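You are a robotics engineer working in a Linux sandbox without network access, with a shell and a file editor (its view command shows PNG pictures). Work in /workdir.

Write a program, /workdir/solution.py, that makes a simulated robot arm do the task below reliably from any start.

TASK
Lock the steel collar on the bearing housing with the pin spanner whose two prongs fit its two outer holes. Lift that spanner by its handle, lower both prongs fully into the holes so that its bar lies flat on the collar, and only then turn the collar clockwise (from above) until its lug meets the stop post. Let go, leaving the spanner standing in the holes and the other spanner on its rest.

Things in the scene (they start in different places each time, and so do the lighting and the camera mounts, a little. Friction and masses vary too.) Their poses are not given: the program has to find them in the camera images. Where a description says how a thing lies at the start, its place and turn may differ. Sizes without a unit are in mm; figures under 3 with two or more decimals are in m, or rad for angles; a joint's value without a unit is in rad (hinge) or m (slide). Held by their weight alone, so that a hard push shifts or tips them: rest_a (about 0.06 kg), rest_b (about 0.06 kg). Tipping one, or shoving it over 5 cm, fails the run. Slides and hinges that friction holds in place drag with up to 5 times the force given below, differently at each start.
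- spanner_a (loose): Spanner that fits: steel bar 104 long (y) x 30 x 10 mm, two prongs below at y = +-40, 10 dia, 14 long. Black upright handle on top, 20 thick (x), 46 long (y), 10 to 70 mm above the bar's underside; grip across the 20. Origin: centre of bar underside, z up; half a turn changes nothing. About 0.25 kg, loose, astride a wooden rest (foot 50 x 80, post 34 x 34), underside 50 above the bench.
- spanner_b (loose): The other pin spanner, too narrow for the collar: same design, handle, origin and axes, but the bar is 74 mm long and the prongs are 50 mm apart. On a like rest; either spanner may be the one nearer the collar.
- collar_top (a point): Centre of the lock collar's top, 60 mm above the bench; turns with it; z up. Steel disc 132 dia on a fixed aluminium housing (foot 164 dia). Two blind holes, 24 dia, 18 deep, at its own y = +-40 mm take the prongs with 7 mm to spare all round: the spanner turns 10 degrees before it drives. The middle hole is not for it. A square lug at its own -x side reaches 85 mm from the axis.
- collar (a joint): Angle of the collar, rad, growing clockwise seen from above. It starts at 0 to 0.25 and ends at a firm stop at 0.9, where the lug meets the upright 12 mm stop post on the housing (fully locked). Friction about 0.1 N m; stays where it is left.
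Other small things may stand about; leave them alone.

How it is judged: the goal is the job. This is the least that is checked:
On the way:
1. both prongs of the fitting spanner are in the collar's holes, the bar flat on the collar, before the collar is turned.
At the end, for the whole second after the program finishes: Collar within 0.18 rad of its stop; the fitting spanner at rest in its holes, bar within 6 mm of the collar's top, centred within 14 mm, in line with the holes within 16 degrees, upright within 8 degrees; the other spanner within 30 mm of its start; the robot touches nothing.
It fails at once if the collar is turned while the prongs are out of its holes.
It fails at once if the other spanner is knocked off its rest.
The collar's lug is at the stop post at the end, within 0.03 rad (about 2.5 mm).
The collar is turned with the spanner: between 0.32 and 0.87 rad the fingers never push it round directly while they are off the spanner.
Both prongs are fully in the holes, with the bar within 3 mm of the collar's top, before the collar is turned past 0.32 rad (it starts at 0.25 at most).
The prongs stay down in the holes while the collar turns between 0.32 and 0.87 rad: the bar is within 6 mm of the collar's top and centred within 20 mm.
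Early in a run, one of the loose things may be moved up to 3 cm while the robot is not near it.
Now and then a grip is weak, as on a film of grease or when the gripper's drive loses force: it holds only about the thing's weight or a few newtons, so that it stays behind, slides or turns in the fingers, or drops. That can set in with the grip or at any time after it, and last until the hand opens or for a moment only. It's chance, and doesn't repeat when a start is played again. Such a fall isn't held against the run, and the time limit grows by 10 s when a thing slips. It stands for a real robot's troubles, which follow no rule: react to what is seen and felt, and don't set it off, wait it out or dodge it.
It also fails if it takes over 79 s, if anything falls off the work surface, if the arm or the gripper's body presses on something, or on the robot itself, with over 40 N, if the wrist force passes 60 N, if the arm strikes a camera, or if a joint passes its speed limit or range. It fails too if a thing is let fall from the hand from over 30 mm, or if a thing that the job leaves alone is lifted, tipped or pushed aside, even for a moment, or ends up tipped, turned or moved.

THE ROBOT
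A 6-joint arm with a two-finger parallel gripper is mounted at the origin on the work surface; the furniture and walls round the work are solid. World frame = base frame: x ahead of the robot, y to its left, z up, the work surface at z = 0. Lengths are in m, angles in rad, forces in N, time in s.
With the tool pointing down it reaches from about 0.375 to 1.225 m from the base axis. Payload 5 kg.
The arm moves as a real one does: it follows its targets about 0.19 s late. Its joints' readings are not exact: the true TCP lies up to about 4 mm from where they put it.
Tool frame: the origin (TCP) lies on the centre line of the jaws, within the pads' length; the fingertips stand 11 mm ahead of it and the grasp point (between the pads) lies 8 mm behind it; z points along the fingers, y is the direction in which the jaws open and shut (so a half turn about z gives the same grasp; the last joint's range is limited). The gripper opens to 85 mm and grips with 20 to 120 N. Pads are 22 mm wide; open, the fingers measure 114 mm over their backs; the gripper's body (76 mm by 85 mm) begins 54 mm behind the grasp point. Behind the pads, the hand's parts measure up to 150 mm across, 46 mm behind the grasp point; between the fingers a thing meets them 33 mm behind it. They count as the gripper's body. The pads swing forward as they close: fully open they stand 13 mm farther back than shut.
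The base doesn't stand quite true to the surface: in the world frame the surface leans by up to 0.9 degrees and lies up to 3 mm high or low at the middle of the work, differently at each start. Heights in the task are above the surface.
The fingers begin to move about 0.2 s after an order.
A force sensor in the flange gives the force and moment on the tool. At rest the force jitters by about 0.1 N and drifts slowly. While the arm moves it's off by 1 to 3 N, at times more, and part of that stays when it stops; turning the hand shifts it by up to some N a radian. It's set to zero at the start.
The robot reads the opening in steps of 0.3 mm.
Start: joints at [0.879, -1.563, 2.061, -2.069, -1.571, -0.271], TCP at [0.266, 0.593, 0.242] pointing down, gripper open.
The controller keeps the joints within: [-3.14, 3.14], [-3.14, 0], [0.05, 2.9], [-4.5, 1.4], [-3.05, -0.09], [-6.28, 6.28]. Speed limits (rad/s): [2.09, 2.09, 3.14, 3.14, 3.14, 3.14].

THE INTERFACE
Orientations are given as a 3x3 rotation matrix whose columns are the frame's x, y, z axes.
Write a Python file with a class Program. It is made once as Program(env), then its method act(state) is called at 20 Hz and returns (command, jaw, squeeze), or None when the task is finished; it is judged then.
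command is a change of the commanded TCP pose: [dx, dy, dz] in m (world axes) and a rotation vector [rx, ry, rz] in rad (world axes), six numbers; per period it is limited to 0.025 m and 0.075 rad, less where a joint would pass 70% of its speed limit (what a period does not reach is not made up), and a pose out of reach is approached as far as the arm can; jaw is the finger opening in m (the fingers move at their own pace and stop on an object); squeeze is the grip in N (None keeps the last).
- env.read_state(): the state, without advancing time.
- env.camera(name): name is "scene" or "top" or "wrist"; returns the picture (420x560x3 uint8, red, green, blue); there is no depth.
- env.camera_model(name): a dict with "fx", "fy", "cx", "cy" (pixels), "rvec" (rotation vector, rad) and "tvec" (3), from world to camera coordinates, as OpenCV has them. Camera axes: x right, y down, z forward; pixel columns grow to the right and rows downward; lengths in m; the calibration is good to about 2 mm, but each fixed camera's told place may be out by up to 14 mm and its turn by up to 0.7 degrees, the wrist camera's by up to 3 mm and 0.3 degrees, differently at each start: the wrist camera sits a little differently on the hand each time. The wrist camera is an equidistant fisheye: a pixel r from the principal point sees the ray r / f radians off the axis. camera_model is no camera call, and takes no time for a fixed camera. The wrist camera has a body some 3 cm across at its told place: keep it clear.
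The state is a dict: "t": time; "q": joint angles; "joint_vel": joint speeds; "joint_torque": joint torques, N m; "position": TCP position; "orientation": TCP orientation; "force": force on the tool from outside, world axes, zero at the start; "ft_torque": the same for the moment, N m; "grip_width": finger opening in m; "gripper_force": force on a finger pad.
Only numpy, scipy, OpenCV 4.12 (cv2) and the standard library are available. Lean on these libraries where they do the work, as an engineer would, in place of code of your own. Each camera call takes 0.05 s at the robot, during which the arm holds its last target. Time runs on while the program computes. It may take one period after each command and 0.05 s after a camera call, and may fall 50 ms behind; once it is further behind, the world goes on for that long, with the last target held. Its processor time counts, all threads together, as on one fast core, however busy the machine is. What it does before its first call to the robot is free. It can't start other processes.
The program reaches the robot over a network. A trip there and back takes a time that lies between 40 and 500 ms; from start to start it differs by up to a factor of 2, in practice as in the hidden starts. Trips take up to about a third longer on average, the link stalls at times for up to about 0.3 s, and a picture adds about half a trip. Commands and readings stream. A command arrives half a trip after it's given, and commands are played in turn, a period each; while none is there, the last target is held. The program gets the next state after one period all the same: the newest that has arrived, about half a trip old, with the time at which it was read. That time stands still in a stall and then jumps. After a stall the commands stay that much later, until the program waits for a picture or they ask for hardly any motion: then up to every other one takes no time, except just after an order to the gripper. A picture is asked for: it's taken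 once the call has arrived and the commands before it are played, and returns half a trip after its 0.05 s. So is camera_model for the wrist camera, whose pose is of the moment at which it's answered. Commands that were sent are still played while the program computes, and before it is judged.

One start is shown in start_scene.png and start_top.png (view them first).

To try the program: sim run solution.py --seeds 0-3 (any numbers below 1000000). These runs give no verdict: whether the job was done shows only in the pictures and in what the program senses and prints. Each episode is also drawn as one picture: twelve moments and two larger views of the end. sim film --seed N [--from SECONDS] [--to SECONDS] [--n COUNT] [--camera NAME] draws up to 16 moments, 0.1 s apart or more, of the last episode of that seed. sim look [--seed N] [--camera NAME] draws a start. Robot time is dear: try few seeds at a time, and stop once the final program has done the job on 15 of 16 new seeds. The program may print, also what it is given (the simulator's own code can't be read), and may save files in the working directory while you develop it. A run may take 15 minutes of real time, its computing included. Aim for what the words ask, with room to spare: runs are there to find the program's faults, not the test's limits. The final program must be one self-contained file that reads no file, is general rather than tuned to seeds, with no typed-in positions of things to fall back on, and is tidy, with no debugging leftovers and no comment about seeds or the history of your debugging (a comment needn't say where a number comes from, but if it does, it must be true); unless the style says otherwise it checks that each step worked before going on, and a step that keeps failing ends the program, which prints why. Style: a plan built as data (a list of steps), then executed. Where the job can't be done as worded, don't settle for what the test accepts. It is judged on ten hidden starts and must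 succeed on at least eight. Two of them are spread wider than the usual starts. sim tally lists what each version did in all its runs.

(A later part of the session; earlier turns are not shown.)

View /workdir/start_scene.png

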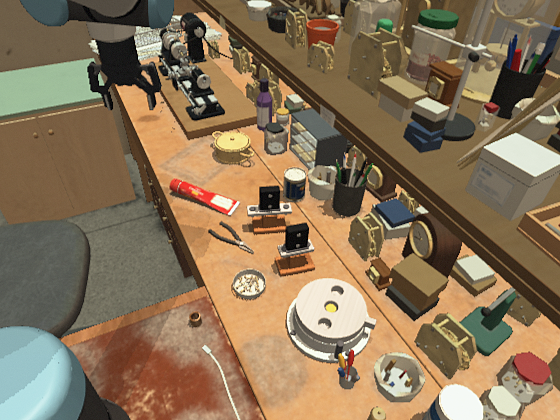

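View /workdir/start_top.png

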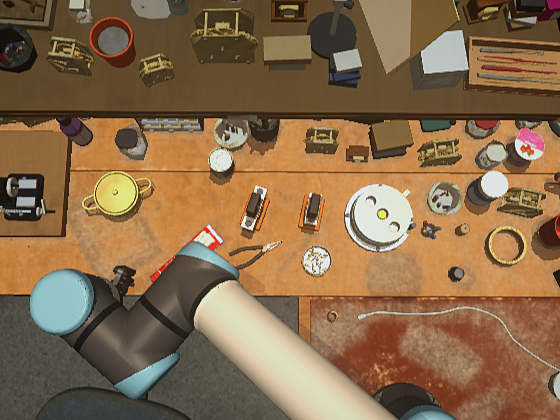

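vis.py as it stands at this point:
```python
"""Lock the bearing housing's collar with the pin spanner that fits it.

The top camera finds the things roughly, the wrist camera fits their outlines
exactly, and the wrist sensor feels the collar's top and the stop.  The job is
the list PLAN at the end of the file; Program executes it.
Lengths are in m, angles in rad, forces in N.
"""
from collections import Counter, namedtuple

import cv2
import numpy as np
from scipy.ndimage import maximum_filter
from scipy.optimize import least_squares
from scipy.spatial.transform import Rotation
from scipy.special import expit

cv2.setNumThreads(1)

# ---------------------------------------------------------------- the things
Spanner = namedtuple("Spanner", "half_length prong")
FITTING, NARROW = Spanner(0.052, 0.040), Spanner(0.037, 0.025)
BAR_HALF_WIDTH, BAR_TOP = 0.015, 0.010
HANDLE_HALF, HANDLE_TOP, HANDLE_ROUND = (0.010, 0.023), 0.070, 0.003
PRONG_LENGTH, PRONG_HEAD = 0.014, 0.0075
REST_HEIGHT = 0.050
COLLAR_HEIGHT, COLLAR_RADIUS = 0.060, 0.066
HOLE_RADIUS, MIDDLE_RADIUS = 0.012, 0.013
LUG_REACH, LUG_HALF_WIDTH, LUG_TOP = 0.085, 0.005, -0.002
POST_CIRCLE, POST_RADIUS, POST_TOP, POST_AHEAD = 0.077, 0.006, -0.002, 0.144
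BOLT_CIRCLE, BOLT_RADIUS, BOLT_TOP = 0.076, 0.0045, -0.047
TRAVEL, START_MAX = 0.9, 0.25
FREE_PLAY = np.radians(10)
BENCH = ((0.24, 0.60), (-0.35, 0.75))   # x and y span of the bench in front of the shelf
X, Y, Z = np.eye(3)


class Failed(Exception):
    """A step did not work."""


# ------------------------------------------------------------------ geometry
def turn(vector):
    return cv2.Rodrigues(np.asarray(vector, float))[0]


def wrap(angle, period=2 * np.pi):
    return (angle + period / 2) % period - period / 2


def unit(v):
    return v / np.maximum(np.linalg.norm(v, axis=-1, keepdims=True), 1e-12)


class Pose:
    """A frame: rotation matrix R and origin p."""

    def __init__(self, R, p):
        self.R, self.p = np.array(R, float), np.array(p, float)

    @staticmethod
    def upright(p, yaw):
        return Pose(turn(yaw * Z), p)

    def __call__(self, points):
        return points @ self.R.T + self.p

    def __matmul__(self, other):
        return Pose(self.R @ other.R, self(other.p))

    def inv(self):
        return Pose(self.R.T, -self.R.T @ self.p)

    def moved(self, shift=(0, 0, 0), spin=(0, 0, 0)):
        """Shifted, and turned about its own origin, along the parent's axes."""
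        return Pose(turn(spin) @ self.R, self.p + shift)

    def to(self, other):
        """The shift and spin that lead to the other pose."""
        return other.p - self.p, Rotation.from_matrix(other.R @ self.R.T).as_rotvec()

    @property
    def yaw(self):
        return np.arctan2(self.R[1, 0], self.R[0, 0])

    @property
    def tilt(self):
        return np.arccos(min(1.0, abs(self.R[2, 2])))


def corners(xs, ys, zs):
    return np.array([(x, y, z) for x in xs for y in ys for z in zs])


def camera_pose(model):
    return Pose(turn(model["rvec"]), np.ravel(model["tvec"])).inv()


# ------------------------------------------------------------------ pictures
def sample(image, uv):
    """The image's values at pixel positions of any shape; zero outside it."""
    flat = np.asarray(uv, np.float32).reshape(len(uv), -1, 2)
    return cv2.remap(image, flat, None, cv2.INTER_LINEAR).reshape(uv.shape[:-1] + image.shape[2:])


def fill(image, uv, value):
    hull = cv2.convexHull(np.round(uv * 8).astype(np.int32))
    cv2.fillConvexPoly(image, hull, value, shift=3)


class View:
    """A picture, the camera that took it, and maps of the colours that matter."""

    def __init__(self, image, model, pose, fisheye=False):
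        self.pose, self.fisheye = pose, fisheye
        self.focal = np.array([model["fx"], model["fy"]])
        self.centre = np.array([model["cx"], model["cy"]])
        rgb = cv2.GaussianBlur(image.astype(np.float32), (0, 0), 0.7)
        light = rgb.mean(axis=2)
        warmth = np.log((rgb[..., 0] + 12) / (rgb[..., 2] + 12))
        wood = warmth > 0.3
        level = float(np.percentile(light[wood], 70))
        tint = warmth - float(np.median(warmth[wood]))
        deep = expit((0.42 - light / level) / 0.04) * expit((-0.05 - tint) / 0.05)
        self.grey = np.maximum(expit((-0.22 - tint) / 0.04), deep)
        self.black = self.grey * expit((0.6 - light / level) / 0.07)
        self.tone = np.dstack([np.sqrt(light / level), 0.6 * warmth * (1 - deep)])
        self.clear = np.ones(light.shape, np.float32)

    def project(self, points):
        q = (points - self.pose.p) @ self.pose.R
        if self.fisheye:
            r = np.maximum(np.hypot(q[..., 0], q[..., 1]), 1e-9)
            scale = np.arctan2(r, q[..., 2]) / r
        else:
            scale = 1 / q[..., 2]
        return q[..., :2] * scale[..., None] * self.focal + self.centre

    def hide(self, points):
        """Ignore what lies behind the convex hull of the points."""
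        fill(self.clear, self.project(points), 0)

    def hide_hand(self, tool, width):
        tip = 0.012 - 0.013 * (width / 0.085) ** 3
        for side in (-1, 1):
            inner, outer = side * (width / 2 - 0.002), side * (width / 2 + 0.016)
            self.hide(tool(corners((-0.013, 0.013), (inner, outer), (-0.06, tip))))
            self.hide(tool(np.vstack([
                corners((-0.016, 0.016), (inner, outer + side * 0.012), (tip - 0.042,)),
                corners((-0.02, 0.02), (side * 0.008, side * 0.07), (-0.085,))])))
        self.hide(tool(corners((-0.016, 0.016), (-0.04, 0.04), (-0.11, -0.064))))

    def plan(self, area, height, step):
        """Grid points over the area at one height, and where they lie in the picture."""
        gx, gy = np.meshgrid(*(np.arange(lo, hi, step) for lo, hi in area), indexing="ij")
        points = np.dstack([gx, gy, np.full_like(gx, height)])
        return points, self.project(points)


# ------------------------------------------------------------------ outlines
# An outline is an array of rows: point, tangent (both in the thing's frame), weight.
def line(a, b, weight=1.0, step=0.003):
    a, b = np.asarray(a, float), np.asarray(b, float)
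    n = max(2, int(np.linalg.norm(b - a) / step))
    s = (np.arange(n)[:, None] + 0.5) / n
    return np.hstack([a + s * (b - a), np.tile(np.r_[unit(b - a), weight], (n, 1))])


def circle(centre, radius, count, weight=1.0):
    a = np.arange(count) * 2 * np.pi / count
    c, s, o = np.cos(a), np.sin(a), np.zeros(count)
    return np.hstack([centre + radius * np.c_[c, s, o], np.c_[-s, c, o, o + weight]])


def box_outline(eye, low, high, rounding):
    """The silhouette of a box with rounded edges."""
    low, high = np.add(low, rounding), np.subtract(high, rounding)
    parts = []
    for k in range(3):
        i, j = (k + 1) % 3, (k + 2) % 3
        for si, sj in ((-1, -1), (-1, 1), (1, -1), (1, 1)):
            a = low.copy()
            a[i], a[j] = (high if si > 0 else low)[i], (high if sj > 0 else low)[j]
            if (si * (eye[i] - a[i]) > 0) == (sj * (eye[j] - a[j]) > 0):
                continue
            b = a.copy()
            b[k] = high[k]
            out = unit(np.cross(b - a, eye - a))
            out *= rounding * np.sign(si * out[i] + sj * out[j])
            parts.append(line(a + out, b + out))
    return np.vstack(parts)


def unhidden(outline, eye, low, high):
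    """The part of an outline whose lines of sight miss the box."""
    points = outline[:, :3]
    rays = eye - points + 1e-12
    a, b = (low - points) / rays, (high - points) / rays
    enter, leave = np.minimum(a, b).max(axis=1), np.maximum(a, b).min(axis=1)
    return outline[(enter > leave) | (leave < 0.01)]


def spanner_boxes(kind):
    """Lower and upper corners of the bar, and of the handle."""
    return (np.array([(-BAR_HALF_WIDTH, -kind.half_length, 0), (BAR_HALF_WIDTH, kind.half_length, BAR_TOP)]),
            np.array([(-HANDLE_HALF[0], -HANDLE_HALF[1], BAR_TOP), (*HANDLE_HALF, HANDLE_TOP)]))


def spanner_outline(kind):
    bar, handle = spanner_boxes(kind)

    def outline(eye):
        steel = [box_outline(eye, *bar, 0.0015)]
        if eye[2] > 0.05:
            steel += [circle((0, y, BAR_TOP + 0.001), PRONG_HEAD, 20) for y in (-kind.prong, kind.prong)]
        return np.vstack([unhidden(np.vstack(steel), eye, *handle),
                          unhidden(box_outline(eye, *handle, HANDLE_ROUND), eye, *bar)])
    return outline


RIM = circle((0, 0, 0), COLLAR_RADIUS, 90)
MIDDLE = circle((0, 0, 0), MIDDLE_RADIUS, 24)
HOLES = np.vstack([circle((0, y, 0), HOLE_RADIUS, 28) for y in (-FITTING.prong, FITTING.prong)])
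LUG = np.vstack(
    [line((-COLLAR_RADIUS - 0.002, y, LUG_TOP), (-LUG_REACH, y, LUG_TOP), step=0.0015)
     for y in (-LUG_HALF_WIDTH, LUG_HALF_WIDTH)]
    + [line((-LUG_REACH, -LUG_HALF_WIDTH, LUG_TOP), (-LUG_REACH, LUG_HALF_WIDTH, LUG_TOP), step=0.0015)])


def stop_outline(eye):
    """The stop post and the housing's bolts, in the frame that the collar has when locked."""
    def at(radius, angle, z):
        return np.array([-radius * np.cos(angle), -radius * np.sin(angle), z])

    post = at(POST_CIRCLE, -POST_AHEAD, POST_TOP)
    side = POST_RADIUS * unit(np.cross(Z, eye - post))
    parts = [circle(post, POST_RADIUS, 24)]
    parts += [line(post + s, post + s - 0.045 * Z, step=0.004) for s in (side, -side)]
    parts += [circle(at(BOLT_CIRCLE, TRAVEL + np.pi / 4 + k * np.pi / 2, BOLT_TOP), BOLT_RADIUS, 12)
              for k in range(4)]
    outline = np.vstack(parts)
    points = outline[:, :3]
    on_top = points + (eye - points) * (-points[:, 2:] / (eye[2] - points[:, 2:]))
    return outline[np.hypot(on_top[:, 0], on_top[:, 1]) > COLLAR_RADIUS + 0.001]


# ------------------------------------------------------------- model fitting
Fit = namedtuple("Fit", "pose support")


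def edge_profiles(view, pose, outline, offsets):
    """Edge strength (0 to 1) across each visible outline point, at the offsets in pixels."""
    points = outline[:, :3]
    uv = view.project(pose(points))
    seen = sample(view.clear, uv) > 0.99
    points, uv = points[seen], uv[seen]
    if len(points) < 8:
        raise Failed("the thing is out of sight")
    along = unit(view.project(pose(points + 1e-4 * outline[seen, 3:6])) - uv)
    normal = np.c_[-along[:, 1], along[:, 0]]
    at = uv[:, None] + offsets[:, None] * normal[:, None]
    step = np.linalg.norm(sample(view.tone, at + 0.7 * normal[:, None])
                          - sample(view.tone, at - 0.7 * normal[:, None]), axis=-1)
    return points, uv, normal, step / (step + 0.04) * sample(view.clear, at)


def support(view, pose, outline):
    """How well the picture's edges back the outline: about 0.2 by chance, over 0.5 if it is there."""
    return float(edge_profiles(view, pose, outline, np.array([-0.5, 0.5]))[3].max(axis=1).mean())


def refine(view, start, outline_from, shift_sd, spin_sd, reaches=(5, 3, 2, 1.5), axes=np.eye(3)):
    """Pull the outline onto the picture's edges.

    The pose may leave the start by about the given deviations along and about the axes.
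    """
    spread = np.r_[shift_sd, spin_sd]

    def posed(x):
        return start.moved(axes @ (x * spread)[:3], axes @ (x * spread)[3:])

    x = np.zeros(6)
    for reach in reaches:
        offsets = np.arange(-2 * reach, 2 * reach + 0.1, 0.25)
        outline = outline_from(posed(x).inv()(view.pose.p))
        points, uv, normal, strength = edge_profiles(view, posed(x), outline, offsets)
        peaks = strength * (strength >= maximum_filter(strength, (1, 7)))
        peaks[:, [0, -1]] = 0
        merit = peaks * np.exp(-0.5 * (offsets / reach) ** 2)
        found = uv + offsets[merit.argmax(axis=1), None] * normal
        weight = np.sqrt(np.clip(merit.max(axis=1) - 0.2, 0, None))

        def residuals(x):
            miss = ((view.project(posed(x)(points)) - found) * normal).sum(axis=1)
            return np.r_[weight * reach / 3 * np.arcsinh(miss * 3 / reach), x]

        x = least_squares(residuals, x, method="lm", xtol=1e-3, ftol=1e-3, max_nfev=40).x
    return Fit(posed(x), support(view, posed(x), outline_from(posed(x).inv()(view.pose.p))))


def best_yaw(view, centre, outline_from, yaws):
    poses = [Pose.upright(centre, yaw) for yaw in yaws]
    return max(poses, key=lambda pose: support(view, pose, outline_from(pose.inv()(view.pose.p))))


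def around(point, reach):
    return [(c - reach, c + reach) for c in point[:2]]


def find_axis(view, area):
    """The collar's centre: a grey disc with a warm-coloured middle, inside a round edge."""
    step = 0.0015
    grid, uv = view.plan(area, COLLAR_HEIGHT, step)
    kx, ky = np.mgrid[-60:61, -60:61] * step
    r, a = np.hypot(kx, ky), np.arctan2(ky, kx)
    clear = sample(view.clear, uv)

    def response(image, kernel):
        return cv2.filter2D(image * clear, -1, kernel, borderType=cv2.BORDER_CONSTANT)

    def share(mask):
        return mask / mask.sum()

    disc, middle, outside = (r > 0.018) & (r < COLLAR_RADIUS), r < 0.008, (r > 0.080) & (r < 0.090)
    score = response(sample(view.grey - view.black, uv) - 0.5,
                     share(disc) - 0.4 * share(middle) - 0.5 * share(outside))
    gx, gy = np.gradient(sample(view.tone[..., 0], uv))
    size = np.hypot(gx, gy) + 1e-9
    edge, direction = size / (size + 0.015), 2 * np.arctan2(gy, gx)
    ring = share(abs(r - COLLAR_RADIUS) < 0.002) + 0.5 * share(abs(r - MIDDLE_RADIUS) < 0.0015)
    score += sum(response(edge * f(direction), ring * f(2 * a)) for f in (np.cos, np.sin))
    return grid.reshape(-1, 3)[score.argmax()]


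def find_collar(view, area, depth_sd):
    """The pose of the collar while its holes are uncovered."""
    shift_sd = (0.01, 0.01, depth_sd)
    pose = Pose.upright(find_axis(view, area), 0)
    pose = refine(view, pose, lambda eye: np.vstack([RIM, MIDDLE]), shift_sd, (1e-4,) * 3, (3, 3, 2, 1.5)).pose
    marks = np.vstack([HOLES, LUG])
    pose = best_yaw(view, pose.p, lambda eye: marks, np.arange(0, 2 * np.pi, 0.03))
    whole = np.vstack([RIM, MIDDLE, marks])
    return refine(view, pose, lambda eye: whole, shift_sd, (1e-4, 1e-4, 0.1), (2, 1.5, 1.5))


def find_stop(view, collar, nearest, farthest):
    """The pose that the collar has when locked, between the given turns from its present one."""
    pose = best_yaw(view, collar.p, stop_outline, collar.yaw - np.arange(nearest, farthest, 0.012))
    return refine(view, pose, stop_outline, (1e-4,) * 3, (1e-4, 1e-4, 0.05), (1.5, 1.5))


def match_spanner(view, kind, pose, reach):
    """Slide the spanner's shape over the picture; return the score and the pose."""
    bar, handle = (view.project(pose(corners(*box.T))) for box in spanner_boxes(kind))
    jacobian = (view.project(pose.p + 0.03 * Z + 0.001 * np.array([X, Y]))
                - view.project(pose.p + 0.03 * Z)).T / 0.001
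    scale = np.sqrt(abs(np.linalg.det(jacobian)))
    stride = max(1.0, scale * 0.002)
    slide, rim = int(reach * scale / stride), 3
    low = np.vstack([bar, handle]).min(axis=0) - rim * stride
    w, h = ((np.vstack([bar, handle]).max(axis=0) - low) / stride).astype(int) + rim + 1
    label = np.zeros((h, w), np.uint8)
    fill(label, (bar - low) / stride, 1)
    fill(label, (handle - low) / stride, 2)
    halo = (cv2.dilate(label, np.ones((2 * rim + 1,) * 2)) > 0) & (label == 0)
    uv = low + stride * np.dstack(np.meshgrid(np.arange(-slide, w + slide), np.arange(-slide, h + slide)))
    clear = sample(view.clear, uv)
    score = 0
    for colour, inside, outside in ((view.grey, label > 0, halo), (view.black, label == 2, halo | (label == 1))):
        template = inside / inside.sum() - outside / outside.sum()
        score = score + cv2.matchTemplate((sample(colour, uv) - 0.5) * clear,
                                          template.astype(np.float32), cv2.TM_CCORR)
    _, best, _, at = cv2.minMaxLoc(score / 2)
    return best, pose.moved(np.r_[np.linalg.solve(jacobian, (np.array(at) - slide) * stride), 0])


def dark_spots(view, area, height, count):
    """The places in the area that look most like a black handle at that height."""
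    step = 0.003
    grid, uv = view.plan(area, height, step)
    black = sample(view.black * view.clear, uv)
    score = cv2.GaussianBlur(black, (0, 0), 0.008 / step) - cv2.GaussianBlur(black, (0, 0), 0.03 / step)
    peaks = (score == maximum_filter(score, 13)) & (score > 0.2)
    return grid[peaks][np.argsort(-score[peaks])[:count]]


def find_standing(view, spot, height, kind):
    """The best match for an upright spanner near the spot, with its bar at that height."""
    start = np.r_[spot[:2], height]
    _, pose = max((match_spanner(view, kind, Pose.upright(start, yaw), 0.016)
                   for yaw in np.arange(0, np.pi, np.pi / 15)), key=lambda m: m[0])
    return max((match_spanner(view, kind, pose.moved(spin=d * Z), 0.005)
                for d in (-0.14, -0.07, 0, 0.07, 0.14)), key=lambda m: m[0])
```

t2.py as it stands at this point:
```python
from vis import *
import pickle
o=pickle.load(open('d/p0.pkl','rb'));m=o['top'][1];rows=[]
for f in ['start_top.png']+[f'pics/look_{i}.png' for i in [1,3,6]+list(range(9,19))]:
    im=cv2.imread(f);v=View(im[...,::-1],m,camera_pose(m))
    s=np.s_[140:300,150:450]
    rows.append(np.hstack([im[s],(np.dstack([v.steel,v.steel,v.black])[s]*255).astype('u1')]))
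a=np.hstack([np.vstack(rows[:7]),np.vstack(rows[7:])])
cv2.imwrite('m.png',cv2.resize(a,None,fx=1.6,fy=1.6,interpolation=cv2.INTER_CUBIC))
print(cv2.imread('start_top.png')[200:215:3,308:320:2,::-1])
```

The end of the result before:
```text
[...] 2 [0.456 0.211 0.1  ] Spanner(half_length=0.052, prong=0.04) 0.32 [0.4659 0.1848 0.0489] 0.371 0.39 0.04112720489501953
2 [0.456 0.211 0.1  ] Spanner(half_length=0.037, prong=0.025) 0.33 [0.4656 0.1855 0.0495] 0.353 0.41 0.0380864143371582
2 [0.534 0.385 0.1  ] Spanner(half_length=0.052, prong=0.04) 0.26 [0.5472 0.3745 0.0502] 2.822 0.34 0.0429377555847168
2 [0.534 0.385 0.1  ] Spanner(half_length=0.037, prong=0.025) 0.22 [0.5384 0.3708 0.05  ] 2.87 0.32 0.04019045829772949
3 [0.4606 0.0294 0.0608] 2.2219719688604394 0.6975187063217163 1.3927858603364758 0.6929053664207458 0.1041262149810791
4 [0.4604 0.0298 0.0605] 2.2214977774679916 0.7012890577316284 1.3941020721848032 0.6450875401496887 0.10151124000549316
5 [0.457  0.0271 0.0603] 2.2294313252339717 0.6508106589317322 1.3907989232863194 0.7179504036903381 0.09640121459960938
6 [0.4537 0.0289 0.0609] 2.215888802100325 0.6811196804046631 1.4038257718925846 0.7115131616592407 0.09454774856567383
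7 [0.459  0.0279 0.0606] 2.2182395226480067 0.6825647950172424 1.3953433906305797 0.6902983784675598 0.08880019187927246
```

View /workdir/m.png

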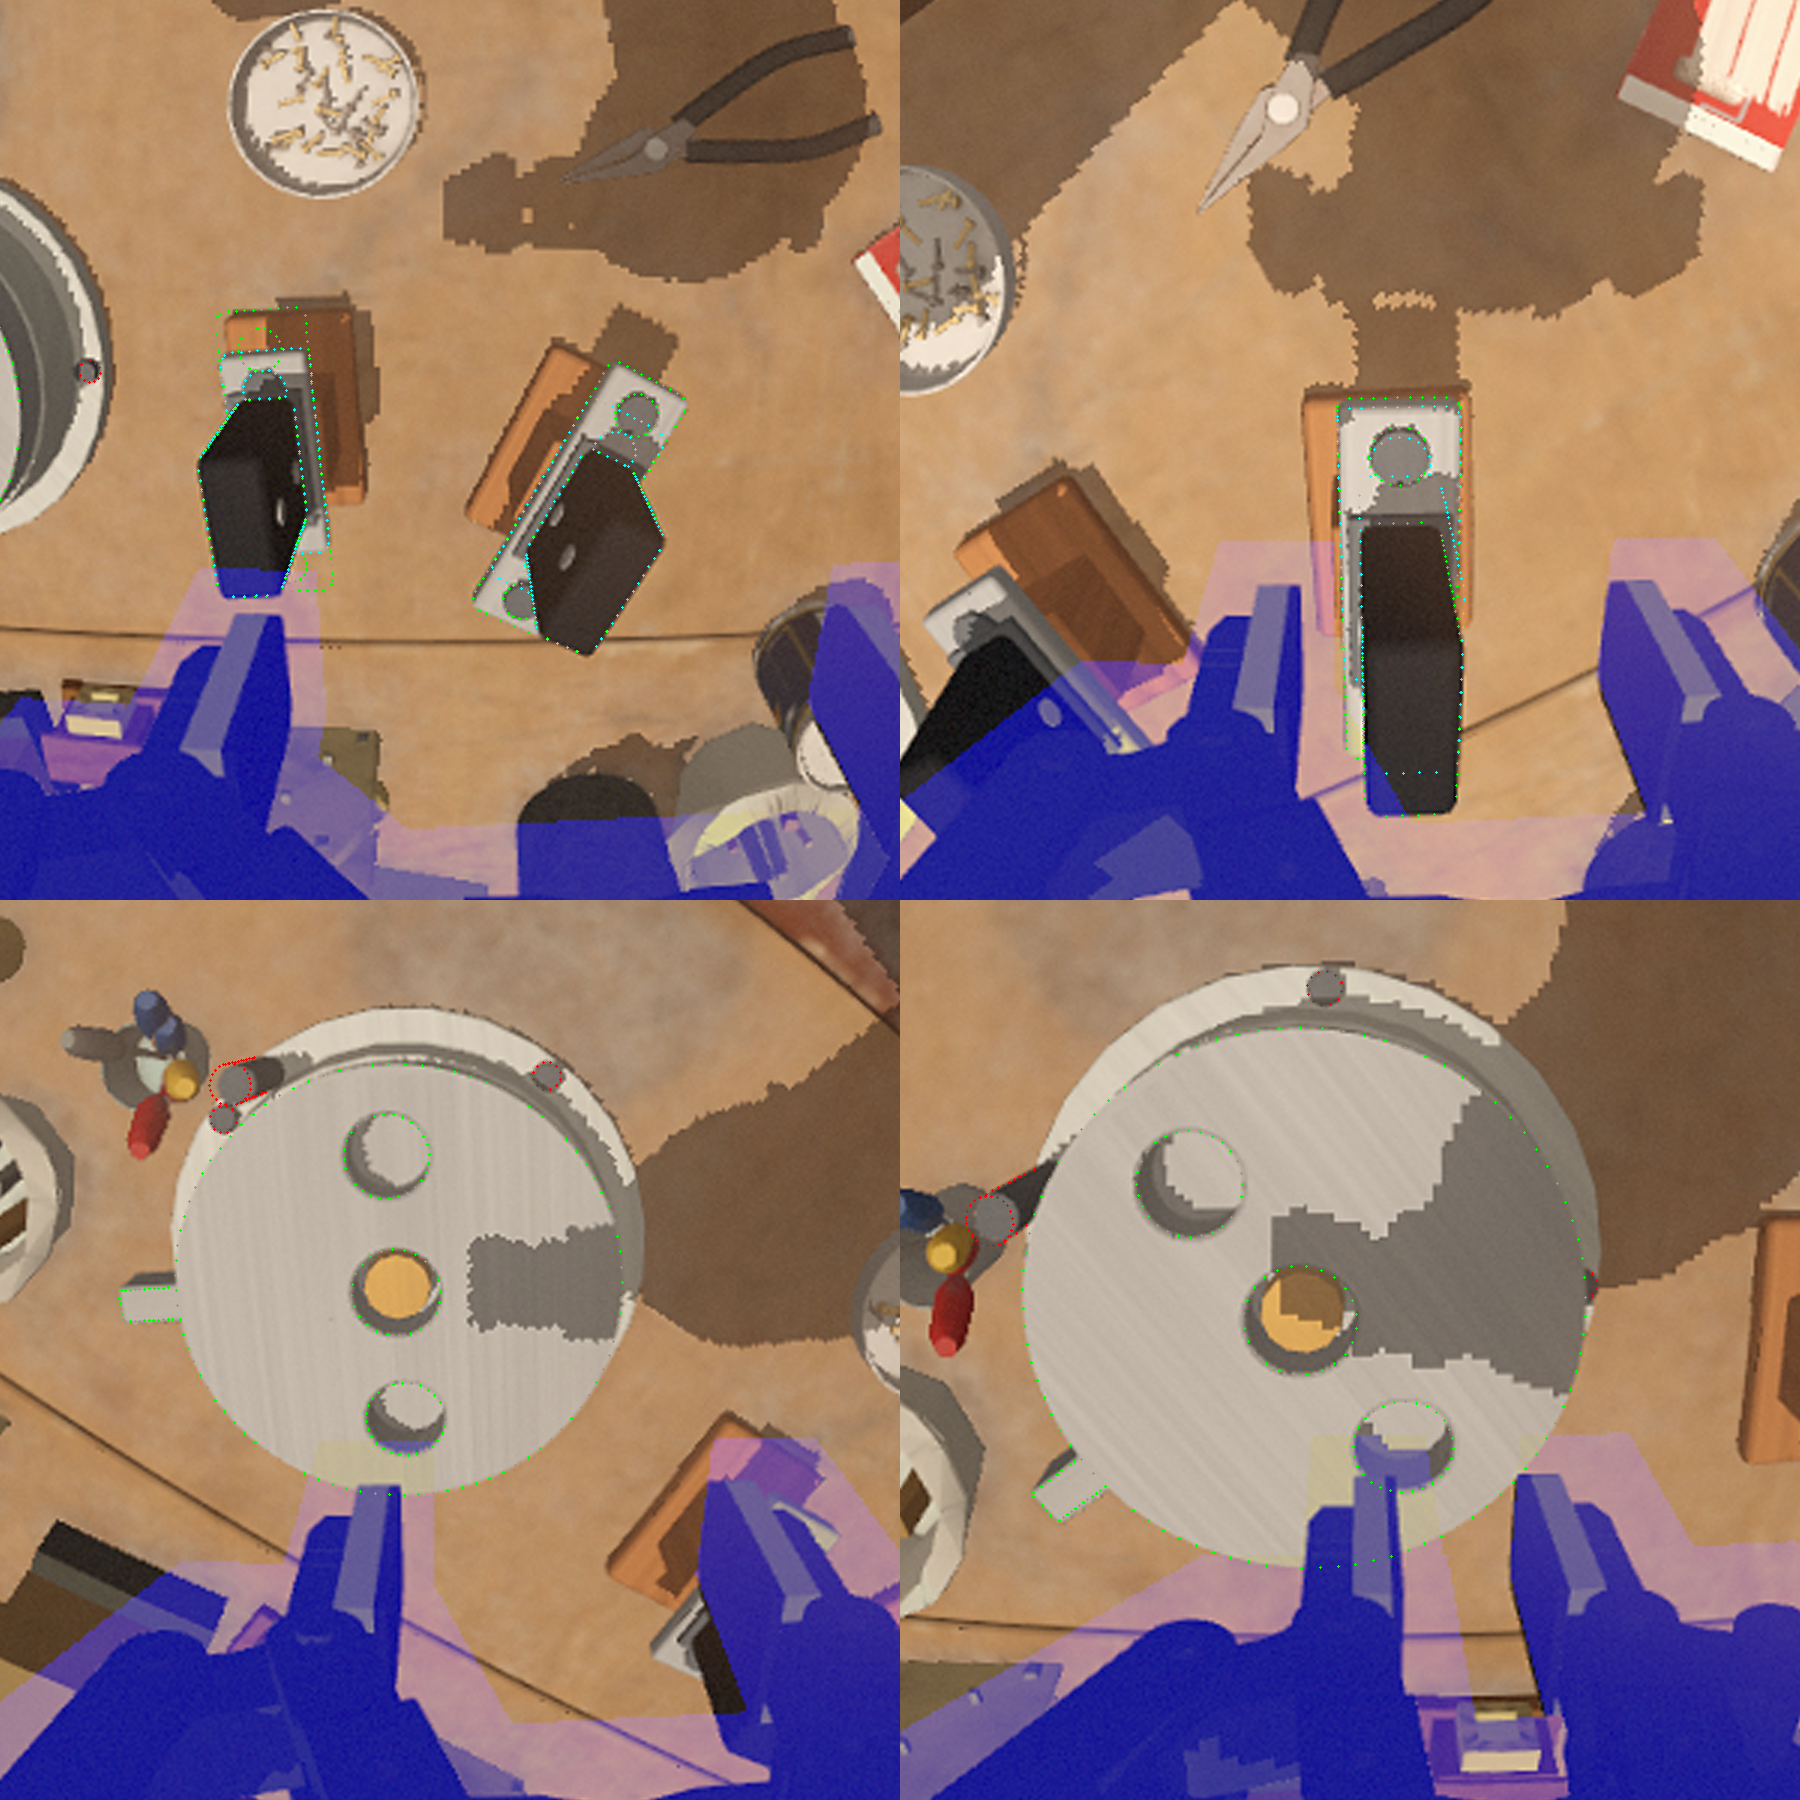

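```bash
cd /workdir; python3 - <<'E'
s=open('vis.py').read()
def rep(a,b):
    global s
    assert a in s,a
    s=s.replace(a,b)
rep("expit((0.6 - light / level) / 0.07)","expit((0.64 - light / level) / 0.08)")
rep("black = sample(view.black * view.clear, uv)","black = sample((2 * view.black + view.grey) / 3 * view.clear, uv)")
s+='''

def standing_spanners(view, area, height, count, depth_sd):
    """Upright spanners in the area as (merit, kind, fit), the most convincing first."""
    matches = sorted((find_standing(view, spot, height, FITTING)
                      for spot in dark_spots(view, area, height + 0.045, count)), key=lambda m: -m[0])
    found = []
    for _, pose in matches[:5]:
        rivals = []
        for kind in (FITTING, NARROW):
            try:
                fit = refine(view, match_spanner(view, kind, pose, 0.008)[1], spanner_outline(kind),
                             (0.01, 0.01, depth_sd), (0.005, 0.005, 0.1))
            except Failed:
                continue
            rivals.append(((match_spanner(view, kind, fit.pose, 0.002)[0] + fit.support) / 2, kind, fit))
        found += sorted(rivals, key=lambda r: -r[0])[:1]
    return sorted(found, key=lambda r: -r[0])
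'''
open('vis.py','w').write(s)
E
cat > ctl.py <<'E'


# ------------------------------------------------------------------- the arm
PERIOD = 0.05
DOWN = np.diag([1.0, -1.0, -1.0])
OPEN, AJAR = 0.085, 0.046
SQUEEZE, TURN_SQUEEZE = 40, 60
GRIP_HEIGHT = 0.042     # of the TCP above the bar's underside
LOOK_HEIGHT = 0.20      # of the TCP for pictures; the fingertips pass over everything on the bench
LOOK_X_MAX = 0.53       # keeps the raised wrist in front of the shelf


def tool_pose(numbers):
    """The TCP's pose from position, lean (about x and y) and yaw."""
    return Pose(turn((*numbers[3:5], 0)) @ turn(numbers[5] * Z) @ DOWN, numbers[:3])


def tool_numbers(pose):
    """The inverse of tool_pose.  Yaw lies in 0 to 2 pi, so the camera never swings past the shelf."""
    lean = unit(np.cross(-Z, pose.R[:, 2])) * np.arccos(np.clip(-pose.R[2, 2], -1, 1))
    return np.r_[pose.p, lean[:2], Pose(turn(-lean) @ pose.R, pose.p).yaw % (2 * np.pi)]


def pointing_down(point, height, yaw):
    return tool_pose(np.r_[point[:2], height, 0, 0, yaw])


def facing_base(yaw):
    """Of a yaw and its half turn, the one that puts the wrist camera on the side of the base."""
    return np.pi + wrap(yaw, np.pi)


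class Arm:
    """Motions and pictures.  Generator methods yield one command per period."""

    def __init__(self, env):
        self.env = env
        self.state = env.read_state()
        self.goal = self.pose
        self.jaw, self.squeeze = OPEN, SQUEEZE
        self.lens = env.camera_model("wrist")
        self.mount = self.pose.inv() @ camera_pose(self.lens)

    @property
    def pose(self):
        return Pose(self.state["orientation"], self.state["position"])

    @property
    def width(self):
        return self.state["grip_width"]

    def command(self, goal):
        change = np.concatenate(self.goal.to(goal))
        self.goal = goal
        return change, self.jaw, self.squeeze

    def hold(self, seconds):
        for _ in range(round(seconds / PERIOD)):
            yield self.command(self.goal)

    def move(self, *goals, speed=0.28, spin=1.2, ramp=0.45, watch=None):
        """Pass through the goals with rounded corners; stop and return True if watch() fires."""
        nodes = [tool_numbers(pose) for pose in (self.goal, *goals)]
        steps = []
        for change in np.diff(nodes, axis=0):
            seconds = max(np.linalg.norm(change[:3]) / speed, np.linalg.norm(change[3:]) / spin)
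            n = int(seconds / PERIOD) + 1
            steps += [change / n] * n
        window = np.hanning(round(ramp / PERIOD) + 2)[1:-1]
        steps = np.apply_along_axis(np.convolve, 0, np.array(steps), window / window.sum())
        for numbers in nodes[0] + np.cumsum(steps, axis=0):
            if watch and watch():
                return True
            yield self.command(tool_pose(numbers))
        return False

    def settle(self, seconds=0.35):
        """Stand still, and wait until the readings have caught up with the commands."""
        yield from self.hold(seconds)
        self.env.camera_model("wrist")
        self.state = self.env.read_state()

    def grasp(self, jaw, squeeze=SQUEEZE):
        self.jaw, self.squeeze = jaw, squeeze
        yield from self.hold(0.6)

    def look(self):
        yield from self.hold(0.35)
        image = self.env.camera("wrist")
        self.state = self.env.read_state()
        view = View(image, self.lens, self.pose @ self.mount, fisheye=True)
        view.hide_hand(self.pose, self.width)
        return view

    def look_from_above(self):
        model = self.env.camera_model("top")
        return View(self.env.camera("top"), model, camera_pose(model))

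    def mean(self, key, seconds=0.2):
        readings = []
        for command in self.hold(seconds):
            yield command
            readings.append(self.state[key])
        return np.mean(readings, axis=0)

    def travel(self, point, yaw, height=LOOK_HEIGHT):
        """Go to a place for a picture, rising first if need be."""
        goals = [pointing_down((min(point[0], LOOK_X_MAX), point[1]), height, yaw)]
        if self.goal.p[2] < LOOK_HEIGHT - 0.03:
            goals.insert(0, self.goal.moved((LOOK_HEIGHT - self.goal.p[2]) * Z))
        yield from self.move(*goals)


# ------------------------------------------------------------------- the job
def require(condition, complaint):
    if not condition:
        raise Failed(complaint)


class Job:
    """What is known about the scene, and the steps.  A step that does not work raises Failed."""

    def __init__(self, arm):
        self.arm = arm
        self.collar = self.locked = None    # the collar's pose now, and at its stop
        self.spanner = None                 # the fitting spanner's pose, as last seen
        self.in_hand = None                 # its pose in the tool frame while it is gripped
        self.guesses = []                   # where it may be
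        self.other = None                   # the narrow spanner's position

    @property
    def seated(self):
        """Whether the spanner was last seen with its prongs down in the holes."""
        seat = self.collar.inv() @ self.spanner
        return (np.hypot(*seat.p[:2]) < 0.011 and abs(seat.p[2]) < 0.005 and seat.tilt < 0.08
                and abs(wrap(seat.yaw, np.pi)) < FREE_PLAY + 0.06)

    @property
    def remaining(self):
        return wrap(self.collar.yaw - self.locked.yaw)

    def hand_yaw(self, collar_yaw):
        """The hand's yaw along the holes, with the camera towards the base in the middle of the turn."""
        middle = self.collar.yaw - TRAVEL / 2
        return facing_base(middle + np.pi / 2) + wrap(collar_yaw - middle)

    def holding(self):
        return abs(self.arm.width - 2 * HANDLE_HALF[0]) < 0.004

    def survey(self):
        """Find everything roughly in the top camera's picture."""
        yield from self.arm.hold(PERIOD)
        view = self.arm.look_from_above()
        collar = find_collar(view, BENCH, 1e-4)
        require(collar.support > 0.5, "no collar in the top camera's picture")
        self.collar = collar.pose
        found = [f for f in standing_spanners(view, BENCH, REST_HEIGHT, 20, 1e-4) if f[0] > 0.55]
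        require(found, "no spanner in the top camera's picture")
        self.other = next((fit.pose.p for _, kind, fit in found if kind is NARROW), None)
        self.guesses = [fit.pose for _, _, fit in sorted(found, key=lambda f: 0.1 * (f[1] is NARROW) - f[0])]

    def find_collar(self):
        """Measure collar and stop at two hand yaws, which also shows the camera mount's error."""
        arm, rough = self.arm, self.collar.p
        centre, sightings = rough - 0.01 * X, []
        for yaw in (self.hand_yaw(self.collar.yaw - 1.0), self.hand_yaw(self.collar.yaw)):
            yield from arm.travel(centre, yaw)
            view = yield from arm.look()
            collar = find_collar(view, around(centre, 0.14), 0.005)
            require(collar.support > 0.5, "the wrist camera does not see the collar")
            stop = find_stop(view, collar.pose, TRAVEL - START_MAX - 0.05, TRAVEL + 0.05)
            sightings.append((arm.pose.R, collar.pose, stop))
            centre = collar.pose.p
        (R1, first, stop1), (R2, second, stop2) = sightings
        error = np.r_[np.linalg.solve((R1 - R2)[:2, :2], (first.p - second.p)[:2]), 0]
        require(np.linalg.norm(error) < 0.008 and abs(wrap(first.yaw - second.yaw)) < 0.04,
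                "the two pictures of the collar disagree")
        stop = max(stop1, stop2, key=lambda fit: fit.support)
        require(stop.support > 0.45, "the stop post is not seen")
        arm.mount = arm.mount.moved(-error)
        self.collar = second.moved(-R2 @ error)
        self.locked = Pose.upright(self.collar.p, stop.pose.yaw)
        correction = (self.collar.p - rough) * (1, 1, 0)
        self.guesses = [guess.moved(correction) for guess in self.guesses]
        if self.other is not None:
            self.other = self.other + correction

    def find_spanner(self):
        """Look until the fitting spanner is seen squarely under the hand."""
        arm = self.arm
        arm.jaw = OPEN
        guess = self.guesses[0]
        for _ in range(3):
            yield from arm.travel(guess.p, facing_base(guess.yaw + np.pi / 2), LOOK_HEIGHT - 0.015)
            view = yield from arm.look()
            height = self.collar.p[2] - COLLAR_HEIGHT + REST_HEIGHT
            found = [f for f in standing_spanners(view, around(guess.p, 0.09), height, 4, 0.005) if f[0] > 0.58]
            fitting = [fit.pose for _, kind, fit in found if kind is FITTING]
            if not fitting:
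                self.guesses = self.guesses[1:] + self.guesses[:1]
                raise Failed("the fitting spanner is not where it was expected")
            self.spanner = self.guesses[0] = fitting[0]
            if (np.linalg.norm((self.spanner.p - guess.p)[:2]) < 0.02
                    and abs(wrap(self.spanner.yaw - guess.yaw, np.pi)) < 0.25):
                return
            guess = self.spanner
        raise Failed("the spanner's place is different in every picture")

    def grip(self):
        arm = self.arm
        yaw = self.spanner.yaw + np.pi / 2
        yaw = tool_numbers(arm.goal)[5] + wrap(yaw - arm.goal.yaw, np.pi)
        grasp = pointing_down(self.spanner.p, self.spanner.p[2] + GRIP_HEIGHT, yaw)
        arm.jaw = AJAR
        yield from arm.move(grasp.moved(0.05 * Z), speed=0.15)
        free = arm.state["force"][2]
        bumped = yield from arm.move(grasp, speed=0.06, ramp=0.3, watch=lambda: arm.state["force"][2] > free + 10)
        require(not bumped, "the fingers met something on the way down")
        yield from arm.grasp(0)
        yield from arm.settle(0.2)
        require(self.holding(), "the fingers did not close on the handle")
        self.in_hand = arm.pose.inv() @ self.spanner

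    def see_in_hand(self):
        """Measure the gripped spanner; return how far it has slid and swung since the last time."""
        view = yield from self.arm.look()
        require(self.holding(), "the spanner has left the hand")
        tool = self.arm.pose
        fit = fit_in_hand(view, tool, self.in_hand)
        require(fit.support > 0.45, "the spanner is not seen in the hand")
        self.spanner = fit.pose
        shift, spin = self.in_hand.to(tool.inv() @ fit.pose)
        self.in_hand = tool.inv() @ fit.pose
        print("   in hand", self.in_hand.p, shift, spin, fit.support)
        return np.hypot(shift[0], shift[2]), abs(spin[1])

    def lift(self):
        """Raise the spanner a little and see that it came along."""
        rest = self.spanner
        yield from self.arm.move(self.arm.goal.moved(0.012 * Z), speed=0.04)
        slid, swung = yield from self.see_in_hand()
        if slid > 0.005 or swung > 0.07:
            yield from self.arm.move(self.arm.goal.moved(min(0, rest.p[2] - self.spanner.p[2]) * Z), speed=0.03)
            raise Failed("the spanner slipped in the fingers")

    def seat_goal(self, gap=0.0):
        """The hand's pose that holds the spanner square over the holes, its bar the gap above them."""
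        goals = [self.collar.moved(gap * Z, half * Z) @ self.in_hand.inv() for half in (0, np.pi)]
        return min(goals, key=lambda goal: abs(wrap(goal.yaw - self.hand_yaw(self.collar.yaw))))

    def carry(self):
        arm = self.arm
        goal = self.seat_goal(PRONG_LENGTH + 0.008)
        height = goal.p[2] + 0.015
        if self.other is not None:
            path = np.linspace(arm.goal.p, goal.p, 30)
            if np.linalg.norm((path - self.other)[:, :2], axis=1).min() < 0.11:
                height = goal.p[2] + REST_HEIGHT + HANDLE_TOP - COLLAR_HEIGHT + 0.015
        over = [pose.moved((height - pose.p[2]) * Z) for pose in (arm.goal, goal)]
        yield from arm.move(*over, goal, speed=0.2)

    def insert(self):
        """Line the prongs up as they are seen now, and lower the bar until it is felt on the collar."""
        arm = self.arm
        yield from self.see_in_hand()
        free = (yield from arm.mean("force"))[2]

        def touching():
            return arm.state["force"][2] > free + 5

        yield from arm.move(self.seat_goal(PRONG_LENGTH + 0.004), speed=0.03, spin=0.3, ramp=0.25)
        touched = yield from arm.move(self.seat_goal(0.003), speed=0.012, ramp=0.15, watch=touching)
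        touched = touched or (yield from arm.move(self.seat_goal(-0.005), speed=0.002, ramp=PERIOD, watch=touching))
        contact = arm.pose.p[2]
        print("   contact", touched, contact - self.seat_goal().p[2], arm.goal.p[2] - contact)
        yield from arm.move(arm.goal.moved((contact + 0.0007 - arm.goal.p[2]) * Z), speed=0.02, ramp=PERIOD)
        yield from self.see_in_hand()
        print("   seat", (self.collar.inv() @ self.spanner).p)
        require(self.seated, "the prongs are not down in the holes")

    def turn_collar(self):
        """Turn about the collar's axis to just short of the stop, then creep until the stop is felt."""
        arm = self.arm
        arm.squeeze = TURN_SQUEEZE
        start, axis = arm.goal, self.collar.p
        contact = self.remaining + FREE_PLAY + wrap(self.spanner.yaw - self.collar.yaw, np.pi)
        idle = (yield from arm.mean("ft_torque"))[2]
        drag = []

        def at(angle):
            spin = turn(-angle * Z)
            return Pose(spin @ start.R, axis + spin @ (start.p - axis))

        def torque():
            return arm.state["ft_torque"][2] - idle

        def jammed():
            drag.append(torque())
            return torque() > 1.2 or not self.holding()

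        short = max(contact - 0.09, 0)
        require(not (yield from arm.move(*map(at, np.linspace(0, short, 4)[1:]), spin=0.4, watch=jammed)),
                "the turn was cut short")
        limit = max(np.median(drag[-10:]), 0.1) + 0.4
        felt = yield from arm.move(at(contact + 0.12), spin=0.04, ramp=PERIOD,
                                   watch=lambda: torque() > limit or not self.holding())
        reached = wrap(start.yaw - arm.pose.yaw)
        print("   turn", contact, reached, felt, limit)
        yield from arm.move(at(reached - 0.06), spin=0.3, ramp=0.15)

    def let_go(self):
        arm = self.arm
        yield from arm.grasp(AJAR)
        yield from arm.move(arm.goal.moved(0.05 * Z), speed=0.12)
        arm.jaw = OPEN
        self.in_hand = None

    def inspect(self):
        arm = self.arm
        yield from arm.travel(self.collar.p, arm.goal.yaw)
        view = yield from arm.look()


def fit_in_hand(view, tool, expected):
    """The gripped spanner's pose.  Between the pads it can slide, and swing about the jaws' axis."""
    def attempt(slide, swing, swing_sd):
        start = tool @ Pose(turn(swing * Y), slide * Z) @ expected
        return refine(view, start, spanner_outline(FITTING), (0.005, 0.002, 0.006), (0.004, swing_sd, 0.02),
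                      axes=tool.R)

    steady = attempt(0, 0, 0.002)
    slipped = max((attempt(slide, swing, 0.1) for slide in (0, 0.012, 0.024) for swing in (-0.25, 0, 0.25)),
                  key=lambda fit: fit.support)
    print("   fits", steady.support, slipped.support, *(tool.inv() @ steady.pose).to(tool.inv() @ slipped.pose))
    return slipped if slipped.support > steady.support + 0.04 else steady


Step = namedtuple("Step", "name action")
PLAN = [Step(f.__name__, f) for f in (Job.survey, Job.find_collar, Job.find_spanner, Job.grip, Job.lift, Job.carry,
        Job.insert, Job.turn_collar, Job.let_go, Job.inspect)]


class Program:
    def __init__(self, env):
        self.arm = Arm(env)
        self.job = Job(self.arm)
        self.commands = self.execute(PLAN)

    def act(self, state):
        self.arm.state = state
        return next(self.commands, None)

    def execute(self, plan):
        for step in plan:
            print(self.arm.state["t"], step.name)
            try:
                yield from step.action(self.job)
            except Failed as e:
                print("failed", e)
                return
E
cat > dev.py <<'E'

import pickle, os, time
np.set_printoptions(precision=4,suppress=True,linewidth=160)
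_P=Program; _V=View.__init__; SHOTS=[]; LOG=[]; CUR=[None]
def _vi(s,image,model,pose,fisheye=False):
    _V(s,image,model,pose,fisheye); a=CUR[0].arm; j=CUR[0].job
    f=lambda p:None if p is None else (p.R,p.p)
    SHOTS.append(dict(im=image,model=model,cam=f(pose),fisheye=fisheye,st=a.state,collar=f(j.collar),locked=f(j.locked),spanner=f(j.spanner),in_hand=f(j.in_hand)))
View.__init__=_vi
class Program(_P):
    def __init__(s,env):
        CUR[0]=s; _P.__init__(s,env)
    def act(s,st):
        r=None
        try: r=_P.act(s,st)
        finally:
            LOG.append((st,s.arm.goal.p,s.arm.goal.yaw))
            if r is None:
                n='/workdir/d/r_%d.pkl'%(int(abs(SHOTS[0]['model']['tvec'][0])*1e6)%100000); print('log',n)
                pickle.dump((SHOTS,LOG),open(n,'wb'))
        return r
E
cat > mk.sh <<'E'
cat vis.py ctl.py > solution.py; cat solution.py dev.py > run.py
E
cat > t3.py <<'E'
from vis import *
import pickle,time
np.set_printoptions(precision=3,suppress=True)
o=pickle.load(open('d/p0.pkl','rb'));m=o['top'][1]
for f in ['start_top.png']+[f'pics/look_{i}.png' for i in list(range(1,7))+list(range(9,19))]:
    im=cv2.imread(f)[...,::-1];t=time.time();v=View(im,m,camera_pose(m))
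    print(f,[(round(a,2),'a' if k==FITTING else 'b',f.pose.p[:2]) for a,k,f in standing_spanners(v,BENCH,.05,20,1e-4)],round(time.time()-t,2))
E
python3 t3.py; sh mk.sh; sim run run.py --seeds 1
```

```text
start_top.png [(0.75, 'b', array([0.44 , 0.214])), (0.74, 'a', array([0.445, 0.346])), (0.63, 'b', array([0.6  , 0.628])), (0.57, 'b', array([0.616, 0.736])), (0.52, 'b', array([0.617, 0.31 ]))] 0.48
pics/look_1.png [(0.86, 'a', array([0.488, 0.315])), (0.86, 'b', array([0.469, 0.21 ])), (0.54, 'b', array([ 0.513, -0.147])), (0.54, 'b', array([0.62 , 0.648])), (0.51, 'b', array([0.312, 0.644]))] 0.48
pics/look_2.png [(0.86, 'b', array([0.479, 0.283])), (0.86, 'a', array([0.479, 0.388])), (0.64, 'b', array([0.615, 0.633])), (0.52, 'a', array([0.594, 0.042])), (0.41, 'a', array([0.235, 0.137]))] 0.5
pics/look_3.png [(0.85, 'a', array([0.456, 0.348])), (0.85, 'b', array([0.491, 0.246])), (0.61, 'b', array([0.621, 0.628])), (0.51, 'b', array([0.315, 0.626])), (0.49, 'b', array([0.593, 0.028]))] 0.49
pics/look_4.png [(0.88, 'a', array([0.456, 0.314])), (0.87, 'b', array([0.299, 0.18 ])), (0.65, 'b', array([0.589, 0.649])), (0.6, 'b', array([0.618, 0.325])), (0.6, 'b', array([0.6  , 0.756]))] 0.49
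pics/look_5.png [(0.86, 'a', array([0.515, 0.325])), (0.85, 'b', array([0.496, 0.517])), (0.66, 'b', array([0.605, 0.629])), (0.6, 'b', array([0.617, 0.736])), (0.56, 'b', array([ 0.486, -0.147]))] 0.49
pics/look_6.png [(0.83, 'a', array([0.487, 0.27 ])), (0.82, 'b', array([0.488, 0.392])), (0.53, 'b', array([0.62 , 0.628])), (0.52, 'b', array([ 0.486, -0.148])), (0.42, 'a', array([0.315, 0.452]))] 0.48
pics/look_9.png [(0.89, 'a', array([0.492, 0.393])), (0.87, 'b', array([0.452, 0.258])), (0.57, 'b', array([ 0.508, -0.134])), (0.5, 'b', array([0.314, 0.659])), (0.5, 'a', array([ 0.591, -0.221]))] 0.48
pics/look_10.png [(0.87, 'a', array([0.452, 0.271])), (0.86, 'b', array([0.442, 0.362])), (0.65, 'b', array([0.602, 0.641])), (0.59, 'b', array([0.615, 0.749])), (0.53, 'b', array([ 0.492, -0.143]))] 0.47
pics/look_11.png [(0.86, 'a', array([0.412, 0.196])), (0.86, 'b', array([0.458, 0.368])), (0.63, 'b', array([0.622, 0.611])), (0.54, 'b', array([ 0.481, -0.166])), (0.5, 'a', array([0.256, 0.289]))] 0.48
pics/look_12.png [(0.86, 'a', array([0.498, 0.324])), (0.84, 'b', array([0.46 , 0.245])), (0.62, 'b', array([0.614, 0.656])), (0.5, 'b', array([ 0.313, -0.308])), (0.5, 'b', array([0.302, 0.644]))] 0.47
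pics/look_13.png [(0.89, 'a', array([0.422, 0.213])), (0.87, 'b', array([0.477, 0.345])), (0.62, 'b', array([0.604, 0.626])), (0.54, 'b', array([0.623, 0.739])), (0.53, 'b', array([0.61 , 0.318]))] 0.45
pics/look_14.png [(0.87, 'a', array([0.412, 0.286])), (0.86, 'b', array([0.537, 0.333])), (0.54, 'b', array([ 0.467, -0.143])), (0.5, 'a', array([0.57 , 0.045])), (0.5, 'b', array([0.574, 0.04 ]))] 0.47
pics/look_15.png [(0.86, 'a', array([0.492, 0.262])), (0.85, 'b', array([0.465, 0.368])), (0.53, 'b', array([0.617, 0.627])), (0.5, 'b', array([ 0.517, -0.17 ])), (0.48, 'b', array([0.314, 0.63 ]))] 0.45
pics/look_16.png [(0.88, 'b', array([0.409, 0.344])), (0.87, 'a', array([0.487, 0.247])), (0.63, 'b', array([0.596, 0.636])), (0.54, 'b', array([0.612, 0.329])), (0.51, 'b', array([ 0.488, -0.157]))] 0.46
pics/look_17.png [(0.81, 'a', array([0.452, 0.331])), (0.8, 'b', array([0.565, 0.519])), (0.54, 'b', array([0.611, 0.631])), (0.54, 'b', array([ 0.486, -0.17 ])), (0.53, 'b', array([ 0.483, -0.107]))] 0.48
pics/look_18.png [(0.87, 'a', array([0.477, 0.35 ])), (0.85, 'b', array([0.488, 0.235])), (0.64, 'b', array([0.622, 0.622])), (0.56, 'b', array([ 0.491, -0.16 ])), (0.52, 'a', array([0.258, 0.29 ]))] 0.47
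seed 1: ran (36.99 s, 1.46 s of it while the program computed)
  peaks (forces smoothed over 0.04 s; joint_speed as a share of its limit): {'wrist_N': 18.45, 'joint_speed': 0.54}
  printed:
    0.2167 survey
    0.2583 find_collar
    7.5083 find_spanner
    10.0417 grip
    13.3417 lift
       fits 0.7769452929496765 0.7764932513237 [-0.0002  0.0001  0.0011] [ 0.001   0.0082 -0.0002]
       in hand [ 0.0003 -0.0003  0.042 ] [ 0.0002 -0.0002 -0.0001] [-0.0008  0.0002  0.0034] 0.7769452929496765
    15.1083 carry
    17.9667 insert
       fits 0.7064036726951599 0.7134495973587036 [-0.0007 -0.     -0.    ] [-0.0006 -0.0251  0.0027]
       in hand [-0.0003 -0.      0.0435] [-0.0006  0.0003  0.0015] [ 0.0003 -0.0001 -0.0063] 0.7064036726951599
       contact True -0.001646771496890978 -0.0012532285031090218
       fits 0.6803994178771973 0.6817206144332886 [0.0003 0.0002 0.0009] [ 0.0006  0.0267 -0.0042]
       in hand [ 0.0011 -0.0004  0.0396] [ 0.0013 -0.0004 -0.0039] [-0.0006  0.0001  0.0057] 0.6803994178771973
       seat [-0.0002  0.0015  0.0028]
    25.2333 turn_collar
       turn 0.9916524276260448 1.0144665069650962 True 0.8103747143201399
    32.3 let_go
    33.75 inspect
    log /workdir/d/r_1319.pkl
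seed 1 drawn, picture: /workdir/pics/film_3_1.png
1 run
```

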